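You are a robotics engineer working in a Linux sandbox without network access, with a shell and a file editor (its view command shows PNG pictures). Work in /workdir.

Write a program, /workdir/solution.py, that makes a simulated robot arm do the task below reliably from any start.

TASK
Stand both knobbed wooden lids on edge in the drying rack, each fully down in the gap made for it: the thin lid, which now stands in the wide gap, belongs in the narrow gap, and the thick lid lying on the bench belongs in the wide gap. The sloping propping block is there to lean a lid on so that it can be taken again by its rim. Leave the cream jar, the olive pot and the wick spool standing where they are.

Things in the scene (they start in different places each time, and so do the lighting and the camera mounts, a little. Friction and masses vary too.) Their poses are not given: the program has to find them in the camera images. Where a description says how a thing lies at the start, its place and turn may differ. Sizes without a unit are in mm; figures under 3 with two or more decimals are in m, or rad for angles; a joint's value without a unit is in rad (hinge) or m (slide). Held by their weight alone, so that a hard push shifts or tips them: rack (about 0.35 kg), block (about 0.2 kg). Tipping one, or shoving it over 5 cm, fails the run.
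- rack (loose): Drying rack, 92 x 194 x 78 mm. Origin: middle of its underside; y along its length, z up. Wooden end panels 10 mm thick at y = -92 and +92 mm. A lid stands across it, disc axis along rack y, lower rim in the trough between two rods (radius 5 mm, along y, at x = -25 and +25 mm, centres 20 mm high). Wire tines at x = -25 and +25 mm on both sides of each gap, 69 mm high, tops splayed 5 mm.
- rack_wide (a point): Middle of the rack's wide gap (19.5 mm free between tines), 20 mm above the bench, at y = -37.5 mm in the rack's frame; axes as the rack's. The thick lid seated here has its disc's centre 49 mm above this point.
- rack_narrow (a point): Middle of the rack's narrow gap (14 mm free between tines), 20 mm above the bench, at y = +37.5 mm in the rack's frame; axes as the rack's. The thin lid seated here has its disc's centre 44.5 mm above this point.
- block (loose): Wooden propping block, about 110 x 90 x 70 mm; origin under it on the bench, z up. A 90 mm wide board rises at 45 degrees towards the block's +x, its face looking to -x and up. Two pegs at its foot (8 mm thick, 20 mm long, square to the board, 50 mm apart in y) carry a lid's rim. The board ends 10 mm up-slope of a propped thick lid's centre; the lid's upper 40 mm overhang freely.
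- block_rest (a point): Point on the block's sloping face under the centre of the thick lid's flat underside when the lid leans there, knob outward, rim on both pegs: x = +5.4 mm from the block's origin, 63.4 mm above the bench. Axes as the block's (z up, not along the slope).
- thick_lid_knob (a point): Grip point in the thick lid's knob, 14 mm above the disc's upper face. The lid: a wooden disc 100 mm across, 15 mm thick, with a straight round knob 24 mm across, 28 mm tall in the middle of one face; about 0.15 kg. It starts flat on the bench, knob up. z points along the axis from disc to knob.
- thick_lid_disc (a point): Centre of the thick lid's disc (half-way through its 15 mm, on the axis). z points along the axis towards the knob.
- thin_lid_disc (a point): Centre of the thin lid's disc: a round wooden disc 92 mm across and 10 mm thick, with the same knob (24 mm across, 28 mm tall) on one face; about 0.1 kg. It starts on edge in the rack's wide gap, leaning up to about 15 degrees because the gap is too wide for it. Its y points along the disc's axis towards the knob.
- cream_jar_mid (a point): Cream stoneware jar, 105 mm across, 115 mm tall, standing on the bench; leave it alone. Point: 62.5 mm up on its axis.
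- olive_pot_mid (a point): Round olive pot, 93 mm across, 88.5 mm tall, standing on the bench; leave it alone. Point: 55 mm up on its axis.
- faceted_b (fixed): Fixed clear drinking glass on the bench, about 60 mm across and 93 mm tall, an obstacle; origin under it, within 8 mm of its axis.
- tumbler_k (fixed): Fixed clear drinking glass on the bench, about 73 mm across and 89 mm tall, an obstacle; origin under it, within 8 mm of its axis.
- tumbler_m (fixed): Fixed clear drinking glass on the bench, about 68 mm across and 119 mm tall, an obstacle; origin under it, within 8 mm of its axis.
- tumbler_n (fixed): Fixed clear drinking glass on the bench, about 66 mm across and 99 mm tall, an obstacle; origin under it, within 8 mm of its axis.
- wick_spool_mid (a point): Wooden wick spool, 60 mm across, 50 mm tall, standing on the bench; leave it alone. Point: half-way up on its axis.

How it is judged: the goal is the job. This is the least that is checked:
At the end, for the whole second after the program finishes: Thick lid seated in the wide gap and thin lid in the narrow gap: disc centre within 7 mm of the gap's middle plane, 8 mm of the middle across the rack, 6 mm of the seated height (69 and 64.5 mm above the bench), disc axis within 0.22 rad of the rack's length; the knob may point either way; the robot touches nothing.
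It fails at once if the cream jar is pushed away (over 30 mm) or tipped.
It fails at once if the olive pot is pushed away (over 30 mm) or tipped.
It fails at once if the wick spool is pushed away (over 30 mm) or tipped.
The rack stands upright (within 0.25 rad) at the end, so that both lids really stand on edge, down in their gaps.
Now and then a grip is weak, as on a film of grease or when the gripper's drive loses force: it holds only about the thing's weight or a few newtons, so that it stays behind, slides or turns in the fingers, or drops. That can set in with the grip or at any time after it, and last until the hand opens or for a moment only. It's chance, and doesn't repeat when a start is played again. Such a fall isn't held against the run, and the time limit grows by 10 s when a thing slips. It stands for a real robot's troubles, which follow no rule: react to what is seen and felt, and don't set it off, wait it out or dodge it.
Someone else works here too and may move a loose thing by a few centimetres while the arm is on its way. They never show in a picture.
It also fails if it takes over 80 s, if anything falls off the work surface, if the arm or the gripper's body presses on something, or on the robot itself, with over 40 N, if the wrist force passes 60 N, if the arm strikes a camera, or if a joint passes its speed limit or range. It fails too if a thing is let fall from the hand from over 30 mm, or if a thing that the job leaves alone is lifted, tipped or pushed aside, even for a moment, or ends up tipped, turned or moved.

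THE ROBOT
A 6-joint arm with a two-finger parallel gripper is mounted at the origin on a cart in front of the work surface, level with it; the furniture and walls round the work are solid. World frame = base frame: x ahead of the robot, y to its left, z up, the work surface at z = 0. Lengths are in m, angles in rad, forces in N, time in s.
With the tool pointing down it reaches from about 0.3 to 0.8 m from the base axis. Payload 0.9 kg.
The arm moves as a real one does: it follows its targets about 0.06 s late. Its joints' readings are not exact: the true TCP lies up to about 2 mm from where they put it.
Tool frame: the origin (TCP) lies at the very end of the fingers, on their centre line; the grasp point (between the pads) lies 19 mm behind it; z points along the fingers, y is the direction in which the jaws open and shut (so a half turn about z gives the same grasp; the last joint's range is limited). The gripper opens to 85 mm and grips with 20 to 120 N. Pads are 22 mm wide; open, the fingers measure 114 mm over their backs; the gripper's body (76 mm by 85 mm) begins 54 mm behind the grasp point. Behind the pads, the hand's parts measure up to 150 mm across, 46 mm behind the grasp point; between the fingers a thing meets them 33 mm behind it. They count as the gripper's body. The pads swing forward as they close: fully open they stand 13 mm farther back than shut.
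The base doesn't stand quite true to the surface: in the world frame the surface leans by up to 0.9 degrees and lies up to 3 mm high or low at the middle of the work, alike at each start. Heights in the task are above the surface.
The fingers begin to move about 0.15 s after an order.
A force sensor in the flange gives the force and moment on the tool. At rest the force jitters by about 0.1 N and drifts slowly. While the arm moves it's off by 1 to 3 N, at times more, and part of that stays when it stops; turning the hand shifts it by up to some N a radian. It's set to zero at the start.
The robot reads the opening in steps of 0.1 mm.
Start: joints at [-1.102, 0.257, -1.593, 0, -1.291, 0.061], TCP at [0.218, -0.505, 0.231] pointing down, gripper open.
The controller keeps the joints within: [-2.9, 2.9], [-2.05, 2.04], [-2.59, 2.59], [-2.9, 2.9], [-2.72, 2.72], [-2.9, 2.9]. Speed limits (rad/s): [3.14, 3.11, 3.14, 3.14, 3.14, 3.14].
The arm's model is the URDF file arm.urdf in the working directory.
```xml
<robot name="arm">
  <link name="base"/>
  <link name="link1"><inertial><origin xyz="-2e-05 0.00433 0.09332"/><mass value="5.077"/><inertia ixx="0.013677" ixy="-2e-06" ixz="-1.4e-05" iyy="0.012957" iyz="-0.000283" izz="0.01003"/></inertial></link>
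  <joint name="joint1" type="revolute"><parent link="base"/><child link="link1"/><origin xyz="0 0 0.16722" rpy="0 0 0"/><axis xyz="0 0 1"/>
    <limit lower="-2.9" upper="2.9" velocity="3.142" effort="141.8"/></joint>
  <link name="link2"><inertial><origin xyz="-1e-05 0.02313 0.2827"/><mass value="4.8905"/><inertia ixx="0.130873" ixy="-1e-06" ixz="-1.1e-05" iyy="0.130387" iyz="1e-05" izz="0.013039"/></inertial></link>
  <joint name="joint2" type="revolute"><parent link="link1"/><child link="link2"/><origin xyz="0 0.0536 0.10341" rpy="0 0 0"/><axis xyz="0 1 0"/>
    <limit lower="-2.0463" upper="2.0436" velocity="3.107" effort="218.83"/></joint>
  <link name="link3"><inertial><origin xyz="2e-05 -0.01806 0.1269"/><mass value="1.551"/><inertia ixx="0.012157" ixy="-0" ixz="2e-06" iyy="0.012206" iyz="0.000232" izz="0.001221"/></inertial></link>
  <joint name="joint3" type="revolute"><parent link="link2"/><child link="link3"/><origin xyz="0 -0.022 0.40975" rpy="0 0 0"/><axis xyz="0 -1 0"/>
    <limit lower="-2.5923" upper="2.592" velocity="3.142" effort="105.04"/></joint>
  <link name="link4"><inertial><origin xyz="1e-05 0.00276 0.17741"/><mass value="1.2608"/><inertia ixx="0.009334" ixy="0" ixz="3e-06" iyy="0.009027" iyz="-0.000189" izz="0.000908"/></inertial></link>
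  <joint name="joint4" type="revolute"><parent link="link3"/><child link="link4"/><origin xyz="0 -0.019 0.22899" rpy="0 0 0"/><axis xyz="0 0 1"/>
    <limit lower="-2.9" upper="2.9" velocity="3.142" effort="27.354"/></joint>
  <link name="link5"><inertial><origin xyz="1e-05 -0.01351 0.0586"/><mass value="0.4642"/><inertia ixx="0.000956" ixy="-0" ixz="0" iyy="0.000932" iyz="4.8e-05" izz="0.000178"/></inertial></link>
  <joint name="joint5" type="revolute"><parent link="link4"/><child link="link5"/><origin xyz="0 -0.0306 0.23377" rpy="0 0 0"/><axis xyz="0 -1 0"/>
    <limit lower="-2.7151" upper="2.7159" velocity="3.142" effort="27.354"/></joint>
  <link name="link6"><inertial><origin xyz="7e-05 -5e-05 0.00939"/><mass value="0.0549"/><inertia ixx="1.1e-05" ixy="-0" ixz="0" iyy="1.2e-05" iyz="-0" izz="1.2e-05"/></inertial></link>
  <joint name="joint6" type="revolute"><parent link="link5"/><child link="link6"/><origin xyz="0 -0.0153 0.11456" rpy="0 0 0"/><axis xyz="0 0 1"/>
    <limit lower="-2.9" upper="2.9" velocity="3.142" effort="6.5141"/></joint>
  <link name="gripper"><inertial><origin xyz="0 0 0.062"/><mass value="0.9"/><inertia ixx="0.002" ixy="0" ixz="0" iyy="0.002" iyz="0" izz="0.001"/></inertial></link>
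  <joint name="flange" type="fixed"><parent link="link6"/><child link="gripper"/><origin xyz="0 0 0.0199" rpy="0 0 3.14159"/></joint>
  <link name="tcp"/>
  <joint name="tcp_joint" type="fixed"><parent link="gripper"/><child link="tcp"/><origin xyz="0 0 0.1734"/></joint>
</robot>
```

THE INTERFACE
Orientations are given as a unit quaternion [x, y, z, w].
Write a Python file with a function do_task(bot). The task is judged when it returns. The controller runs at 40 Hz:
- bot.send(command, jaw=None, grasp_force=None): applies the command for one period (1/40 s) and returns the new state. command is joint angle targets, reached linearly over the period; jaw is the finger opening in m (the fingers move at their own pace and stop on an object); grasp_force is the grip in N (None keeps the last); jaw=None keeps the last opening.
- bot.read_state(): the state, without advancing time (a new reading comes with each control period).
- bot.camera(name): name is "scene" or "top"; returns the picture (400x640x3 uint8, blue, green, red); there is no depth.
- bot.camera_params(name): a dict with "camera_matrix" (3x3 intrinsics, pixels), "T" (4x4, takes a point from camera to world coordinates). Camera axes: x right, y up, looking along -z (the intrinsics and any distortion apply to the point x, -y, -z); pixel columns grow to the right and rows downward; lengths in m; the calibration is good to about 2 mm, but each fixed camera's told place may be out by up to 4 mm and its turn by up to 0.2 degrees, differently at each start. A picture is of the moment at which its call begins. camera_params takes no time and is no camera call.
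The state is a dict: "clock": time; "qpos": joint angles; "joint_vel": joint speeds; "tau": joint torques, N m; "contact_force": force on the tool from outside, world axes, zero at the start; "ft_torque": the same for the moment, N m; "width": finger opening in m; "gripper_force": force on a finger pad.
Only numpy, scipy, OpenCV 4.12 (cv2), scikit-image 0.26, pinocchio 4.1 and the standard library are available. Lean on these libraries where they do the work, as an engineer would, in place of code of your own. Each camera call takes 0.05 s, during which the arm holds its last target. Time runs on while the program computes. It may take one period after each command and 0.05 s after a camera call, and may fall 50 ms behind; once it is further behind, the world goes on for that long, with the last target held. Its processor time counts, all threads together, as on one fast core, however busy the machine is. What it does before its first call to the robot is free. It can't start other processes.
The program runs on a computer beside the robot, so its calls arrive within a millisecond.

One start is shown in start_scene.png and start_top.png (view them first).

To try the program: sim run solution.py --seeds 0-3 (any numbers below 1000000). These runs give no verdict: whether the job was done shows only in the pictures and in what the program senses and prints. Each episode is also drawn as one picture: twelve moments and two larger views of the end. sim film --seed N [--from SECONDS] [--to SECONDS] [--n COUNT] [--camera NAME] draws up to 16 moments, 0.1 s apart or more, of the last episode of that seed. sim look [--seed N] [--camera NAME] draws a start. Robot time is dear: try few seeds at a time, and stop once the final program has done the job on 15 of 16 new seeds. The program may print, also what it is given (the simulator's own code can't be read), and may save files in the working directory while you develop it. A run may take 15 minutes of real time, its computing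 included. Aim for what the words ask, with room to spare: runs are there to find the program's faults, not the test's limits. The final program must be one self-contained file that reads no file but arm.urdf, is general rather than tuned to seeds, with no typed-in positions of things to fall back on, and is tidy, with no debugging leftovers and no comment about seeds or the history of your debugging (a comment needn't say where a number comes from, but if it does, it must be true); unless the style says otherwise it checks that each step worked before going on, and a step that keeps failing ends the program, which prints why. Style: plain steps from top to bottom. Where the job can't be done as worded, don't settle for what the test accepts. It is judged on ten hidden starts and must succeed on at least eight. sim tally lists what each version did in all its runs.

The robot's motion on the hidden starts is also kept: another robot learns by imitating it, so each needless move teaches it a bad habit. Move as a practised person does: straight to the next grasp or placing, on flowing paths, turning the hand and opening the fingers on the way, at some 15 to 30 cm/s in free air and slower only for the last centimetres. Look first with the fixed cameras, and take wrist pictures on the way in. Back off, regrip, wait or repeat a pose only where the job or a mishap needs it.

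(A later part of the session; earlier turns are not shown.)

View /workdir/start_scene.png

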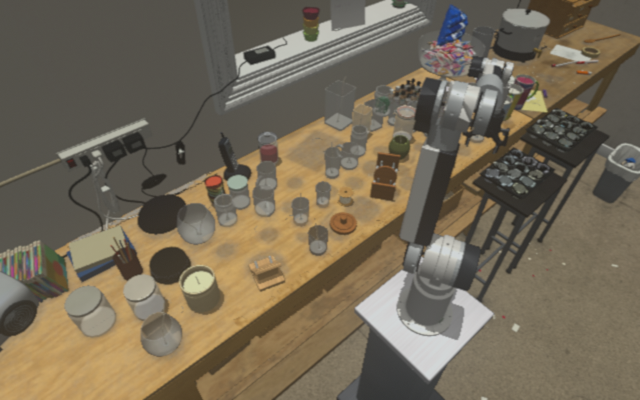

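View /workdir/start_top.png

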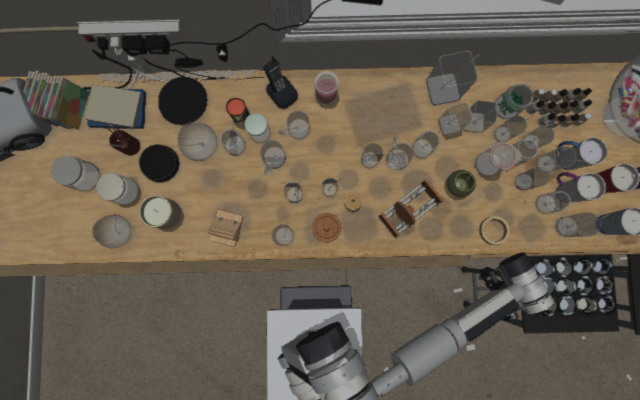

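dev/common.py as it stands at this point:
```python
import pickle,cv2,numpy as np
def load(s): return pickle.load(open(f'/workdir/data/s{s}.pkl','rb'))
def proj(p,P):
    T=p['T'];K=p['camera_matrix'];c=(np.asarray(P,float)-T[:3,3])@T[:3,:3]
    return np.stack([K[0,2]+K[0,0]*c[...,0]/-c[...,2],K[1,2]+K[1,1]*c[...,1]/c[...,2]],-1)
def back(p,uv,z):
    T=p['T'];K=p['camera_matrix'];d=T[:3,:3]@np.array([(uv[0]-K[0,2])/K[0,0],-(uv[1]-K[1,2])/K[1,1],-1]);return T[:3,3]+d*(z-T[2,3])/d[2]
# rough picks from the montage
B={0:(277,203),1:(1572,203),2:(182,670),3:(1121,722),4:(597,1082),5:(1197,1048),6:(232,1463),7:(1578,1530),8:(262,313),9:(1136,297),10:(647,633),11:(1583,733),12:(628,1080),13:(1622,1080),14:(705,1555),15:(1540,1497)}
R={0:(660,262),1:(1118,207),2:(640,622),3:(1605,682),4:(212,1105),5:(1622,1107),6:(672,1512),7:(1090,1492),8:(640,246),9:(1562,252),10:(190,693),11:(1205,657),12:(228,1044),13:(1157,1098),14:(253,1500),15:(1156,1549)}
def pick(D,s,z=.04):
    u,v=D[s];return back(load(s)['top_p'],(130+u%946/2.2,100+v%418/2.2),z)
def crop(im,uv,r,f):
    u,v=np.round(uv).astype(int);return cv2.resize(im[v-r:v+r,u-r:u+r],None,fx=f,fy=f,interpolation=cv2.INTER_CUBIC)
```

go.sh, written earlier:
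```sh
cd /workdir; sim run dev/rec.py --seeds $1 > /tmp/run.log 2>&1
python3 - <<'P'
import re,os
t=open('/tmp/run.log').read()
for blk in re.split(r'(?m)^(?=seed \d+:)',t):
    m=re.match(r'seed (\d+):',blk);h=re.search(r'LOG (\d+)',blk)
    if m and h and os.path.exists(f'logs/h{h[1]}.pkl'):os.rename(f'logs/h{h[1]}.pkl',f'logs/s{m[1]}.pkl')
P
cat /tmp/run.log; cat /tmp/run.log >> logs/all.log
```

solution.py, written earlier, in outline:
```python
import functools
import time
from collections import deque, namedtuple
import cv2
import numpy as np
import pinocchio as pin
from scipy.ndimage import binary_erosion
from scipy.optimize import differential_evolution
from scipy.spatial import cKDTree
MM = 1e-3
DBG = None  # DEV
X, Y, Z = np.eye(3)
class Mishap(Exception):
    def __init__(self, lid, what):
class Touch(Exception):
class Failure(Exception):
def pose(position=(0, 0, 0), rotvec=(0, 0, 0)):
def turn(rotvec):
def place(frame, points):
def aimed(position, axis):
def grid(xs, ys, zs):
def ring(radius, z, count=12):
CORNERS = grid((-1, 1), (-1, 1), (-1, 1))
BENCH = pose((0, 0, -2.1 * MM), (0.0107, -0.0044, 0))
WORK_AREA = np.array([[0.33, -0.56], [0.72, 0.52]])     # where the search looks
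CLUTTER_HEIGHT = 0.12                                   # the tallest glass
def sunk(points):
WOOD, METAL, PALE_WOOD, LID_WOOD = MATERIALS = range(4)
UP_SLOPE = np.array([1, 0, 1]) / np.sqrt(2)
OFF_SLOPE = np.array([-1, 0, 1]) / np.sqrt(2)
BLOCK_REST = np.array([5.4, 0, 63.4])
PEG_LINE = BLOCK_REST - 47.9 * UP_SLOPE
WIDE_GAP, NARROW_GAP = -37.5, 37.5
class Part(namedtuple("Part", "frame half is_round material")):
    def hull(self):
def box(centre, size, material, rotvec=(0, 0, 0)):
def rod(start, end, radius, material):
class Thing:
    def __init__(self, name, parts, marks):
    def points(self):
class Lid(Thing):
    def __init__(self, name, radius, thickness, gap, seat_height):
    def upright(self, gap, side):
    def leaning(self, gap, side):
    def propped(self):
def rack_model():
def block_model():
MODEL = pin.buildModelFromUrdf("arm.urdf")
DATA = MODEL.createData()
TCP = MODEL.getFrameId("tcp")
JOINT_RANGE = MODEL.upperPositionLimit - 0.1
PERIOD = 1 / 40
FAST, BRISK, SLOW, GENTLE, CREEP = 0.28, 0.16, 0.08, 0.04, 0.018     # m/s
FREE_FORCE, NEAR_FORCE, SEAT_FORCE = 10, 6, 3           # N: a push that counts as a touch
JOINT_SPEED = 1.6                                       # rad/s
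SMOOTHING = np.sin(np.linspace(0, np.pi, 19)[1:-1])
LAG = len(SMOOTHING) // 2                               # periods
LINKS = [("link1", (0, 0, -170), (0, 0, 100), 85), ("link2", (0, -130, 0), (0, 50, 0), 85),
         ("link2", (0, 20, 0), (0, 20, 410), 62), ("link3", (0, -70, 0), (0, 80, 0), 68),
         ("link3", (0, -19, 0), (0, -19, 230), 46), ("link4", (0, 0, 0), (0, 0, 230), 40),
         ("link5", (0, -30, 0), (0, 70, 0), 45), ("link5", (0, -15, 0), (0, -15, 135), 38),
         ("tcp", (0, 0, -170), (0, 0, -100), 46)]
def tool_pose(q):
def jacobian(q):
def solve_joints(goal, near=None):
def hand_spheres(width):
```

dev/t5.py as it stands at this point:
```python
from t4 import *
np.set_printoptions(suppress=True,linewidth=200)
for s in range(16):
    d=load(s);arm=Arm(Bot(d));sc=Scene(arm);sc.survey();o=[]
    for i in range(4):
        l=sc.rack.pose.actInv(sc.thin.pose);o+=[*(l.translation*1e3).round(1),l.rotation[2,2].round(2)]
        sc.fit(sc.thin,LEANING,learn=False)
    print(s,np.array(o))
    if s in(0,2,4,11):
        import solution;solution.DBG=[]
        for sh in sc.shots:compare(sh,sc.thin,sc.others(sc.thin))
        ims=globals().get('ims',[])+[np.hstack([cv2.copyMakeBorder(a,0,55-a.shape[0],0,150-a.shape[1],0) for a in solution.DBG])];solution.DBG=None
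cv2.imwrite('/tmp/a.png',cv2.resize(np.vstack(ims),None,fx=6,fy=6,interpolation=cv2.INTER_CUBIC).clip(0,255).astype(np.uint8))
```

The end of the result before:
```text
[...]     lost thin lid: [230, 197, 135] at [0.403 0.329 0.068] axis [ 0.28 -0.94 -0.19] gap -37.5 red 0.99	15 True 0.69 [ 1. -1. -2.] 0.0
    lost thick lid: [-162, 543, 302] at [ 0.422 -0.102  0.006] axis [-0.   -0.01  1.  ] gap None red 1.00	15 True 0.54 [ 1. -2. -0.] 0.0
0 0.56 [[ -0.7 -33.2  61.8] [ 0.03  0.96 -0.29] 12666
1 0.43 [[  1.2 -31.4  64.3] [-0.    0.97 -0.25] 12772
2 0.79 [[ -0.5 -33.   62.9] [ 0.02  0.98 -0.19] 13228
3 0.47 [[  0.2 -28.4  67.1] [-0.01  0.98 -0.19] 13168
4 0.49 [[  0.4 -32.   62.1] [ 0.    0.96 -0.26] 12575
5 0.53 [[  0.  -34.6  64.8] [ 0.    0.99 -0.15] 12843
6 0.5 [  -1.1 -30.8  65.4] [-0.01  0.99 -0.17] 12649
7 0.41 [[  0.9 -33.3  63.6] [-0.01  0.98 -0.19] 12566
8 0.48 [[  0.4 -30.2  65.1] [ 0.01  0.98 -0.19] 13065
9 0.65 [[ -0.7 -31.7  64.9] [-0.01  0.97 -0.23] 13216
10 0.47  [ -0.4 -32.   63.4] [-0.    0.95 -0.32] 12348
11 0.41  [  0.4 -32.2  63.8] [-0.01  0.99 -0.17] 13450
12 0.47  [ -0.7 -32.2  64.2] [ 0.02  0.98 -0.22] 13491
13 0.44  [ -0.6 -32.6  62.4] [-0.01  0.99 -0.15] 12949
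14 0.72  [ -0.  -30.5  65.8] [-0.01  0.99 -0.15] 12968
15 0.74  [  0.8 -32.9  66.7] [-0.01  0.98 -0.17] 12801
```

```bash
cd /workdir; wc -l solution.py; python3 -c "import solution"; sed -n '/^# -* choosing a grasp/,$p' solution.py
```

```bash
cd /workdir; cat dev/rec.py dev/go.sh; sim tally | tail -12
```

```text
1216 solution.py
# ------------------------------------------------------------ choosing a grasp

RIM_OPENING, KNOB_OPENING = 0.048, 0.052
GRIP_FORCE = 25
RIM_DEPTH = 22 * MM         # from the disc's centre to the fingertips
RIM_ANGLES = np.linspace(-1.2, 1.2, 9)
KNOB_GAP = 7.5 * MM         # from the disc's face to the fingertips
KNOB_TILT = 0.38            # taking the knob aslant halves the hand's tilt at the block
LOOK_RUN = 0.04             # the stretch of an approach that passes while a look is worked out


def rim_grasps(lid_pose, angles):
    """Tool poses that pinch the rim, at these angles from its highest point."""
    axis = lid_pose.rotation[:, 2]
    down = axis * axis[2] - Z
    if np.linalg.norm(down) < 0.3:
        return []
    down /= np.linalg.norm(down)
    grasps = []
    for angle in angles:
        along = pin.exp3(axis * angle) @ down
        for jaws in (axis, -axis):
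            rotation = np.column_stack([np.cross(jaws, along), jaws, along])
            grasps.append(pin.SE3(rotation, lid_pose.translation - RIM_DEPTH * along))
    return grasps


def knob_grasps(lid, lid_pose, count):
    """Tool poses that pinch the knob, tilted either way about the jaws' axis."""
    tips = lid_pose * pose(Z * (lid.thickness / 2 + KNOB_GAP), X * np.pi)
    return [tips * turn(Z * spin) * pose(-Z * 0.01, Y * tilt) * pose(Z * 0.01)
            for spin in np.arange(count) * 2 * np.pi / count for tilt in (-KNOB_TILT, KNOB_TILT)]


def holds_at(lid_pose, lid_in_hand, spins):
    """Tool poses that bring the held lid to a pose, at several turns about its own axis."""
    return [lid_pose * turn(Z * spin) * lid_in_hand.inverse() for spin in spins]


def holds_in_gap(rack, lid, lid_in_hand):
    """The two tool poses, fingers down, that seat a lid held by its rim."""
    holds = []
    for side in (1, -1):
        seated = rack.pose * lid.upright(lid.gap, side)
        fingers, down = lid_in_hand.rotation[2], -seated.rotation[2]
        holds += holds_at(seated, lid_in_hand, [np.arctan2(down[1], down[0]) - np.arctan2(fingers[1], fingers[0])])
    return holds


def rate(scene, lid, tools, opening):
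    """The tool poses that the arm can take without collision, as (pose, joints, cost)."""
    solid = cKDTree(np.vstack([thing.points() for thing in scene.others(lid)]), balanced_tree=False)
    clutter = cKDTree(scene.clutter, balanced_tree=False)
    centres, radii = hand_spheres(opening)
    rated = []
    for tool in tools:
        scene.arm.keep_going()
        hand = place(tool, centres)
        room = min((solid.query(hand, distance_upper_bound=0.13)[0] - radii).min(),
                   (place(BENCH.inverse(), hand)[:, 2] - radii).min())
        q = solve_joints(tool) if room > 0 and tool.rotation[2, 2] < -0.25 else None
        if q is None or any(solve_joints(pose(offset) * tool, q) is None
                            for offset in (0.08 * Z, -0.08 * tool.rotation[:, 2])):
            continue
        spare = (clutter.query(hand, distance_upper_bound=0.13)[0] - radii).min()
        cost = (3 * max(1 - spare / 0.025, 0) ** 2 + 2 * max(1 - room / 0.012, 0) ** 2
                + 1.5 * (1 + tool.rotation[2, 2]) + 4 * max(0.3 - abs(q[4]), 0))
        rated.append((tool, q, cost, spare, room))
    return rated


def effort(from_q, to_q):
    return np.abs(to_q - from_q) @ (1, 1, 1, 0.5, 0.5, 0.4)


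def choose(arm, options, onward=None):
    """The best rated pose, counting the way there and the best way on from it."""
    def total(option):
        tool, q, cost = option[:3]
        if onward:
            cost += min((effort(q, after[1]) + after[2] for after in onward(tool)), default=20)
        return cost + effort(arm.end(), q)
    best = min(options, key=total)
    print(f"    chose q {best[1].round(2)} spare {best[3] / MM:.0f} room {best[4] / MM:.0f} tilt {np.degrees(np.arccos(-best[0].rotation[2, 2])):.0f}")  # DEV
    return best[:2]


# ------------------------------------------------------------------ the steps

def approach(scene, target, plan):
    """Swing to a target, looking on the way in, and plan anew if it has been moved.

    plan() gives the tool pose, its joint angles, and the offset from there to where the
    hand is just clear. Returns the corrected pose, with the move up to that offset queued.
    """
    arm = scene.arm
    for _ in range(4):
        tool, q, clear = plan()
        planned, lid_in_hand = target.pose.actInv(tool), arm.lid_in_hand
        outside = pose(clear * (1 + LOOK_RUN / np.linalg.norm(clear))) * tool
        arm.swing(solve_joints(outside, q), scene.obstacles())
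        swing = len(arm.queue)
        arm.line(pose(clear) * tool, SLOW)
        arm.run(leave=len(arm.queue) - swing - LAG)
        scene.take_pictures()
        if arm.held:
            scene.check_held()
        if not scene.was_moved(target):
            break
        arm.queue.clear()
    else:
        raise Failure(f"the {target.name} does not stay in one place")
    if target is not scene.block:       # the lid hides the block's pegs by now
        scene.refine(target)
    arm.queue.clear()
    tool = target.pose * planned
    if arm.held:
        intended, actual = tool * lid_in_hand, tool * arm.lid_in_hand
        righting = pin.Quaternion.FromTwoVectors(actual.rotation[:, 2], intended.rotation[:, 2]).matrix()
        tool = pin.SE3(righting @ actual.rotation, intended.translation) * arm.lid_in_hand.inverse()
    arm.line(pose(clear) * tool, SLOW)
    return tool


def open_and_withdraw(arm, opening):
    """Open the fingers and queue their way out."""
    free = min(arm.state["width"] + 8 * MM, opening - MM)
    arm.held, arm.jaw = None, opening
    arm.expect_force_step(0.7)
    if not arm.wait(1, lambda: arm.state["width"] > free):
        raise Failure("the fingers do not open")
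    arm.shift(-0.04 * arm.tool().rotation[:, 2], BRISK)


def pick_up(scene, lid, target, plan, opening, width):
    """Reach for a lid, close the fingers, check that it is between them and start to lift it."""
    arm = scene.arm
    arm.jaw = opening
    try:
        tool = approach(scene, target, plan)
        arm.line(tool, SLOW)
        arm.run(leave=0, force_limit=NEAR_FORCE)
        arm.wait(LAG * PERIOD)
    except Touch:
        open_and_withdraw(arm, opening)
        raise Mishap(lid, f"the hand struck something on reaching for the {lid.name}")
    arm.jaw, arm.grip_force, arm.lid_in_hand = 0, GRIP_FORCE, tool.actInv(pinched_pose(scene, lid))
    arm.expect_force_step(1)
    arm.wait(4 * PERIOD)
    scene.glance(lid)
    arm.wait(0.8, lambda: arm.state["gripper_force"] > 0.7 * GRIP_FORCE)
    arm.tick()
    print(f"    grip: width {arm.state['width'] / MM:.1f} force {arm.state['gripper_force']:.1f} push {arm.push().round(1)} t={arm.state['clock']:.2f}")  # DEV
    if abs(arm.state["width"] - width) > 4 * MM:
        open_and_withdraw(arm, opening)
        raise Mishap(lid, f"the fingers did not close properly on the {lid.name}")
    arm.held, arm.grip_width, lid.in_gap = lid, width, None
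    arm.shift(0.06 * Z, BRISK)
    arm.expect_force_step(0.4)


def set_down(scene, support, holds, height, leeway):
    """Lower the held lid until it is felt to rest on its support, and let go."""
    arm, lid = scene.arm, scene.arm.held

    def plan():
        options = rate(scene, lid, holds(), arm.grip_width + 0.02)
        if not options:
            raise Failure(f"the hand cannot bring the {lid.name} to the {support.name}")
        return *choose(arm, options), height * Z

    for _ in range(3):
        tool = None
        try:
            tool = approach(scene, support, plan)
            arm.line(pose(0.028 * Z) * tool, SLOW)
            arm.line(pose(0.005 * Z) * tool, GENTLE)
            descent = len(arm.queue)
            arm.line(pose(-0.01 * Z) * tool, CREEP)
            arm.run(leave=len(arm.queue) - descent, force_limit=NEAR_FORCE)
            arm.run(force_limit=SEAT_FORCE)
            print("    NO TOUCH")  # DEV
        except Touch:
            arm.tick()
        short = np.inf if tool is None else arm.tool().translation[2] - tool.translation[2]
        print(f"    set down: short {short / MM:.1f} push {arm.push().round(1)} t={arm.state['clock']:.2f}")  # DEV
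        if support not in scene.glance(lid) and short < leeway:
            open_and_withdraw(arm, RIM_OPENING)
            return
        print(f"The {lid.name} did not come to rest on the {support.name}; lifting it to try again.")
        arm.shift(max(height - short, 0.03) * Z, BRISK)
        arm.expect_force_step(0.4)
    raise Failure(f"the {lid.name} will not go down on the {support.name}")


def take_by_knob(scene, lid):
    arm = scene.arm

    def plan():
        rest = scene.block.pose * lid.propped()
        at_block = rate(scene, lid, knob_grasps(lid, rest, 8), KNOB_OPENING)
        options = rate(scene, lid, knob_grasps(lid, lid.pose, 12), KNOB_OPENING)
        if not options:
            raise Failure(f"the {lid.name} lies where the hand cannot take it")

        def same_tilt(tool):
            tilt = tool.rotation[:, 0] @ lid.pose.rotation[:, 2]
            return [hold for hold in at_block if hold[0].rotation[:, 0] @ rest.rotation[:, 2] * tilt > 0]

        tool, q = choose(arm, options, same_tilt)
        return tool, q, -0.038 * tool.rotation[:, 2]

    pick_up(scene, lid, lid, plan, KNOB_OPENING, 24 * MM)


def lean_on_block(scene, lid):
    def holds():
        rest = scene.block.pose * lid.propped()
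        return holds_at(rest, scene.arm.lid_in_hand, np.arange(16) * np.pi / 8)

    set_down(scene, scene.block, holds, height=0.04, leeway=0.015)


def pinched_pose(scene, lid):
    """The lid's pose once its rim is pinched: in a gap, the fingers stand it upright."""
    if lid.in_gap is None:
        return lid.pose
    side = np.sign(scene.rack.pose.actInv(lid.pose).rotation[1, 2])
    return scene.rack.pose * lid.upright(lid.in_gap, side)


def rim_options(scene, lid):
    angles = RIM_ANGLES if lid.in_gap is None else [0]
    return rate(scene, lid, rim_grasps(pinched_pose(scene, lid), angles), RIM_OPENING)


def take_by_rim(scene, lid):
    arm = scene.arm

    def plan():
        options = rim_options(scene, lid)
        if not options:
            raise Mishap(lid, f"the rim of the {lid.name} is out of reach")
        lid_in_hand = options[0][0].actInv(pinched_pose(scene, lid))
        at_rack = rate(scene, lid, holds_in_gap(scene.rack, lid, lid_in_hand), RIM_OPENING)
        tool, q = choose(arm, options, lambda _: at_rack)
        return tool, q, -(lid.radius - RIM_DEPTH + 0.012) * tool.rotation[:, 2]

    if lid.in_gap:
        pick_up(scene, lid, scene.rack, plan, RIM_OPENING + 8 * MM, lid.thickness)
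    else:
        pick_up(scene, lid, lid, plan, RIM_OPENING, lid.thickness)


def lower_into_gap(scene, lid):
    # The leeway allows for a lid that has slid down in the fingers; one caught on the tines stops higher.
    set_down(scene, scene.rack, lambda: holds_in_gap(scene.rack, lid, scene.arm.lid_in_hand),
             height=0.05, leeway=0.024)
    lid.in_gap = lid.gap
    print(f"The {lid.name} is down in its gap at {scene.arm.state['clock']:.1f} s.")


def stand_back(scene, good_view):
    """Draw the empty hand back, no further than needed for a good view, and take pictures."""
    arm = scene.arm
    now = tool_pose(arm.end())
    raised = solve_joints(pose(Z * max(0.16 - now.translation[2], 0)) * now, arm.end())
    swings = [] if raised is None else [0, 0.12, -0.12, 0.24, -0.24, 0.36, -0.36, 0.5, -0.5, 0.8]
    views = (raised + np.eye(6)[0] * swing for swing in swings)
    arm.swing(next(filter(good_view, views), arm.home), scene.obstacles())
    arm.run()
    scene.take_pictures()


def find_again(scene, lid):
    """Look for a lid near where it was lost, then over the whole bench."""
    near = pose(lid.pose.translation * (1, 1, 0))
    for points in (place(near, ring(0.04, 0.04)), place(near, ring(0.2, 0.04))):
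        stand_back(scene, lambda q: scene.visibility(points, q).min() > 0.7)
        lid.pose = lid.in_gap = None
        scene.was_moved(scene.rack)
        scene.was_moved(scene.block)
        if scene.find_lost(lid):
            return
    raise Failure(f"the {lid.name} is not to be seen")


def check_both(scene):
    """Draw back and see that both lids stand in their gaps."""
    stand_back(scene, lambda q: all(scene.visibility(lid.points(), q).max() > 0.6 for lid in scene.lids))
    scene.was_moved(scene.rack)
    for lid in scene.lids:
        scene.fit(lid, LEANING / 2, learn=False)
        local = scene.rack.pose.actInv(lid.pose)  # DEV
        print(f"    check {lid.name}: {(local.translation / MM).round(1)} axis {local.rotation[:, 2].round(2)} red {scene.redness(lid)}")  # DEV
        if scene.gap_of(lid) != lid.gap or scene.redness(lid) < 0.5:
            raise Mishap(lid, f"the {lid.name} is not seen in its gap")


def do_task(bot):
    arm = Arm(bot)
    scene = Scene(arm)
    try:
        scene.survey()
        for _ in range(6):
            try:
                for lid in (scene.thin, scene.thick):
                    if lid.in_gap == lid.gap:
                        continue
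                    if not rim_options(scene, lid):
                        take_by_knob(scene, lid)
                        lean_on_block(scene, lid)
                    take_by_rim(scene, lid)
                    lower_into_gap(scene, lid)
                check_both(scene)
                print("Both lids stand in their gaps.")
                return
            except Mishap as mishap:
                print(f"Mishap at {arm.state['clock']:.1f} s: {mishap}.")
                find_again(scene, mishap.lid)
        raise Failure("too many mishaps")
    except Touch:
        print("Giving up: the hand struck something on drawing back.")
    except Failure as failure:
        print(f"Giving up: {failure}.")
```

```text
import pickle, numpy as np, traceback
G={'__name__':'solution'}
exec(compile(open('/workdir/solution.py').read(),'solution.py','exec'),G)
class Rec:
    def __init__(s,b):s.b=b;s.log=[];s.pics=[]
    def send(s,q,jaw=None,grasp_force=None):
        st=s.b.send(q,jaw=jaw,grasp_force=grasp_force);s.log.append((np.array(q),jaw,st));return st
    def read_state(s):return s.b.read_state()
    def camera_params(s,n):return s.b.camera_params(n)
    def camera(s,n):
        st=s.b.read_state();im=s.b.camera(n);s.pics.append((n,im,s.b.camera_params(n),st));return im
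def do_task(bot):
    r=Rec(bot)
    try:G['do_task'](r)
    except Exception:print(traceback.format_exc())
    finally:
        h=int(r.pics[0][1].astype(int).sum());print('LOG',h)
        pickle.dump((r.log,r.pics),open(f'/workdir/logs/h{h}.pkl','wb'))
cd /workdir; sim run dev/rec.py --seeds $1 > /tmp/run.log 2>&1
python3 - <<'P'
import re,os
t=open('/tmp/run.log').read()
for blk in re.split(r'(?m)^(?=seed \d+:)',t):
    m=re.match(r'seed (\d+):',blk);h=re.search(r'LOG (\d+)',blk)
    if m and h and os.path.exists(f'logs/h{h[1]}.pkl'):os.rename(f'logs/h{h[1]}.pkl',f'logs/s{m[1]}.pkl')
P
cat /tmp/run.log; cat /tmp/run.log >> logs/all.log
version 1, dev/cap.py: 2 runs, on seeds 0-1; peak wrist force 0 N, highest fall 0 mm, largest shift of a thing to be left alone 0 mm
version 2, dev/cap.py: 14 runs, on seeds 2-15; peak wrist force 0 N, highest fall 0 mm, largest shift of a thing to be left alone 0 mm
version 3, dev/touch.py: 1 runs, on seeds 0; peak wrist force 25 N, highest fall 0 mm, largest shift of a thing to be left alone 0 mm
version 4, dev/rec.py: 15 runs, on seeds 0-11; peak wrist force 31 N, highest fall 0 mm, largest shift of a thing to be left alone 15 mm
The program as it stands hasn't run.
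```

```bash
cd /workdir; sim tally dev/rec.py; python3 - <<'E'
import pickle,cv2,numpy as np
ims=[]
for s in range(12):
    log,pics=pickle.load(open(f'logs/s{s}.pkl','rb'));T=[p for p in pics if p[0]=='top']
    a=T[0][1].astype(np.float32)+4
    f=lambda x:np.dstack([np.log(x[...,2]/x[...,1])*3,np.log(x[...,2]/x[...,0])])
    # per-pixel median of the last pictures removes most of the arm
    d=np.min([np.abs(f(p[1].astype(np.float32)+4)-f(a)).max(2) for p in T[-4:]],0)
    v=a[130:280,120:540].copy();v[d[130:280,120:540]>.2]=(255,0,255)
    v=cv2.resize(v,None,fx=1.5,fy=1.5);cv2.putText(v,str(s),(5,20),0,.7,(0,255,255),2);ims.append(v)
cv2.imwrite('/tmp/a.png',np.vstack([np.hstack(ims[i:i+3]) for i in range(0,12,3)]).astype(np.uint8))
E
```

View /tmp/a.png

```text
version 1, dev/cap.py: 2 runs, on seeds 0-1; peak wrist force 0 N, highest fall 0 mm, largest shift of a thing to be left alone 0 mm
version 2, dev/cap.py: 14 runs, on seeds 2-15; peak wrist force 0 N, highest fall 0 mm, largest shift of a thing to be left alone 0 mm
version 3, dev/touch.py: 1 runs, on seeds 0; peak wrist force 25 N, highest fall 0 mm, largest shift of a thing to be left alone 0 mm
version 4, dev/rec.py as it stands: 15 runs, on seeds 0-11; peak wrist force 31 N, highest fall 0 mm, largest shift of a thing to be left alone 15 mm
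```

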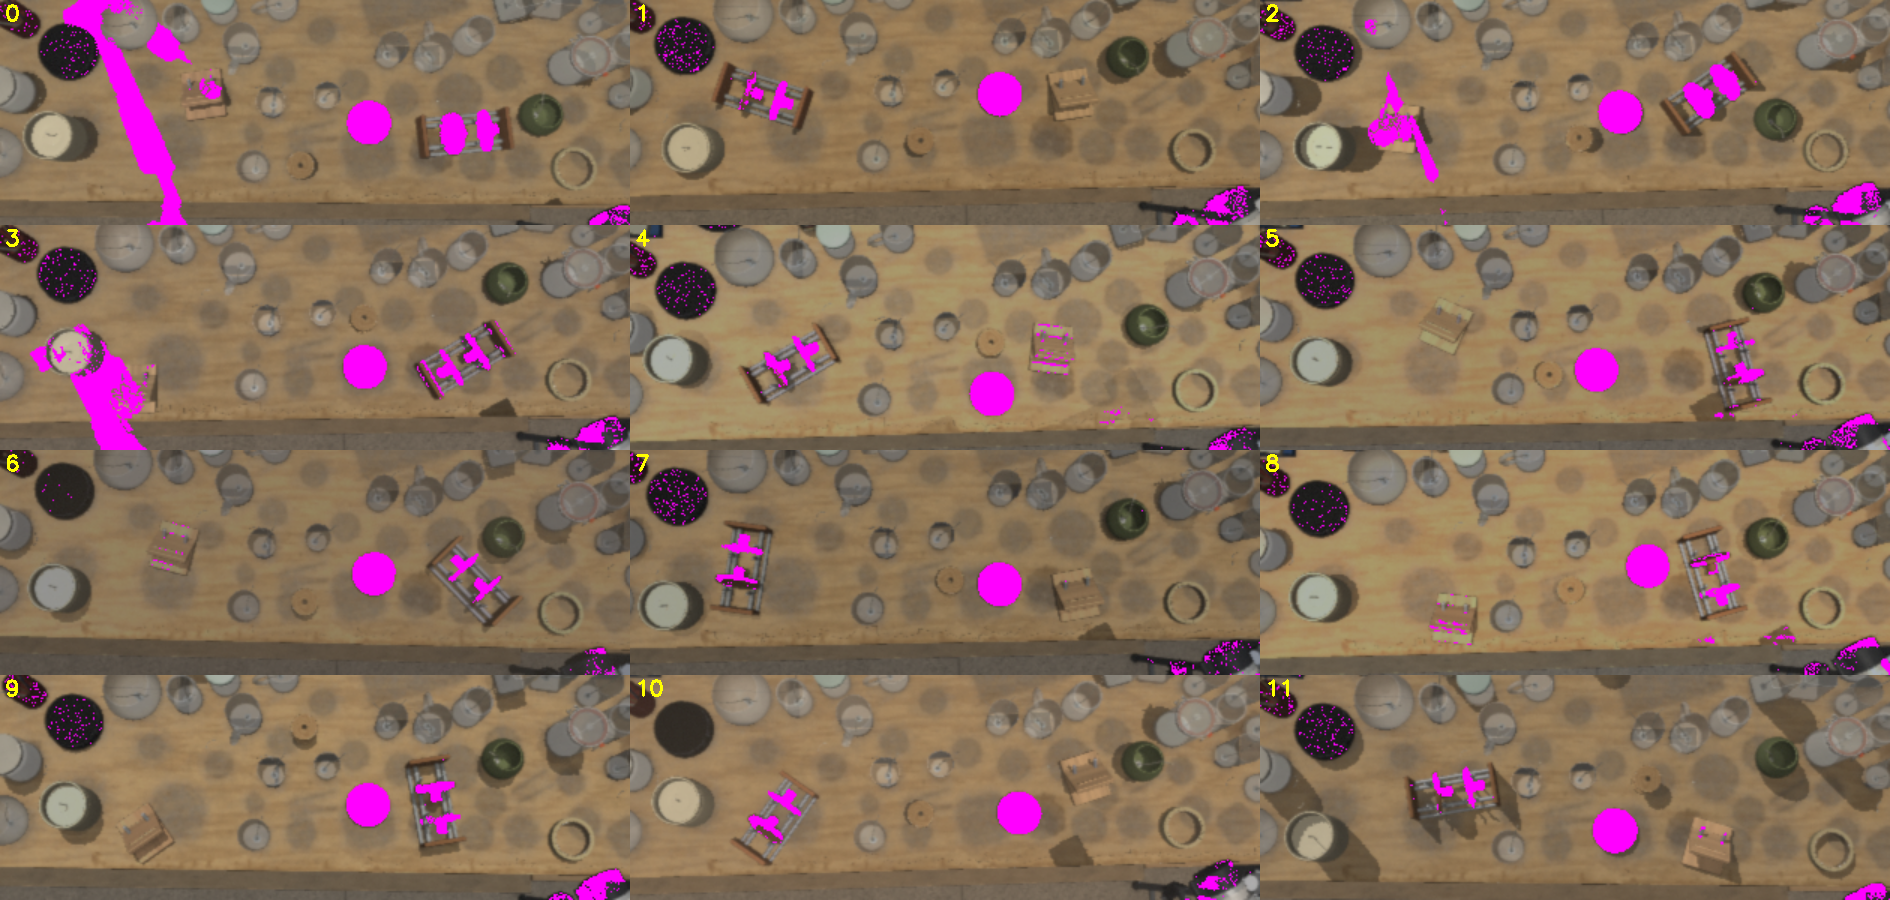

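```bash
cd /workdir; python3 - <<'E'
import sys;sys.path[:0]=['dev','.']
import pickle,cv2,numpy as np
from common import proj,back
pick={0:[(52,135),(540,115),(301,166),(205,95)],1:[(694,146),(1127,56),(919,143),(1072,95)],2:[(1325,146),(1778,119),(1580,138),(1403,130)],3:[(75,352),(505,283),(363,317),(133,388)],4:[(668,358),(1146,325),(990,342),(1052,348)],5:[(1317,360),(1763,291),(1549,375),(1446,325)],6:[(55,586),(503,537),(304,602),(173,548)],7:[(666,605),(1127,519),(949,580),(1077,595)],8:[(1318,597),(1766,537),(1571,589),(1453,618)],9:[(67,805),(502,759),(304,727),(146,832)],10:[(678,802),(1141,761),(919,813),(1085,777)],11:[(1312,837),(1776,757),(1646,778),(1709,843)]}
for s in range(12):
    log,pics=pickle.load(open(f'logs/s{s}.pkl','rb'));o=[]
    for nm,(u,v),z,r in zip(('jar','pot','spool','block'),pick[s],(.1,.06,.05,.04),(17,14,10,16)):
        P=back(pics[0][2],(120+u%630/1.5,130+v%225/1.5),z);best=(0,)
        for k in(0,1):
            c=proj(pics[k][2],P);g=lambda im,r:cv2.resize(cv2.getRectSubPix(im,(2*r+1,2*r+1),tuple(map(float,c))),None,fx=3,fy=3,interpolation=cv2.INTER_CUBIC)
            for p in [p for p in pics[k::2]][-5:]:
                m=cv2.matchTemplate(g(p[1],r+8),g(pics[k][1],r),cv2.TM_CCOEFF_NORMED);_,a,_,l=cv2.minMaxLoc(m)
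                if a>best[0]:best=(a,np.hypot(l[0]-24,l[1]-24)/3*3.4)
        o.append(f'{nm} {best[1]:.0f}mm ({best[0]:.2f})')
    print(s,*o)
a,b=[cv2.imread(f'pics/{f}.png')[780:990,:600] for f in('film_23_1','film_24_1')]
cv2.imwrite('/tmp/a.png',cv2.resize(np.vstack([a,b]),None,fx=3,fy=3,interpolation=cv2.INTER_CUBIC))
E
```

View /tmp/a.png

```text
0 jar 0mm (1.00) pot 0mm (1.00) spool 0mm (1.00) block 34mm (0.37)
1 jar 0mm (1.00) pot 0mm (1.00) spool 0mm (1.00) block 2mm (0.97)
2 jar 1mm (1.00) pot 0mm (1.00) spool 3mm (0.78) block 1mm (0.70)
3 jar 0mm (1.00) pot 0mm (1.00) spool 0mm (1.00) block 32mm (0.36)
4 jar 0mm (1.00) pot 0mm (1.00) spool 0mm (1.00) block 5mm (0.95)
5 jar 0mm (1.00) pot 0mm (1.00) spool 0mm (1.00) block 0mm (1.00)
6 jar 0mm (1.00) pot 0mm (1.00) spool 0mm (1.00) block 3mm (0.99)
7 jar 0mm (1.00) pot 0mm (1.00) spool 0mm (0.99) block 2mm (0.97)
8 jar 0mm (1.00) pot 0mm (1.00) spool 0mm (1.00) block 2mm (0.99)
9 jar 0mm (1.00) pot 0mm (1.00) spool 0mm (1.00) block 0mm (1.00)
10 jar 0mm (1.00) pot 0mm (1.00) spool 0mm (1.00) block 0mm (1.00)
11 jar 0mm (1.00) pot 0mm (1.00) spool 0mm (1.00) block 5mm (0.98)
```

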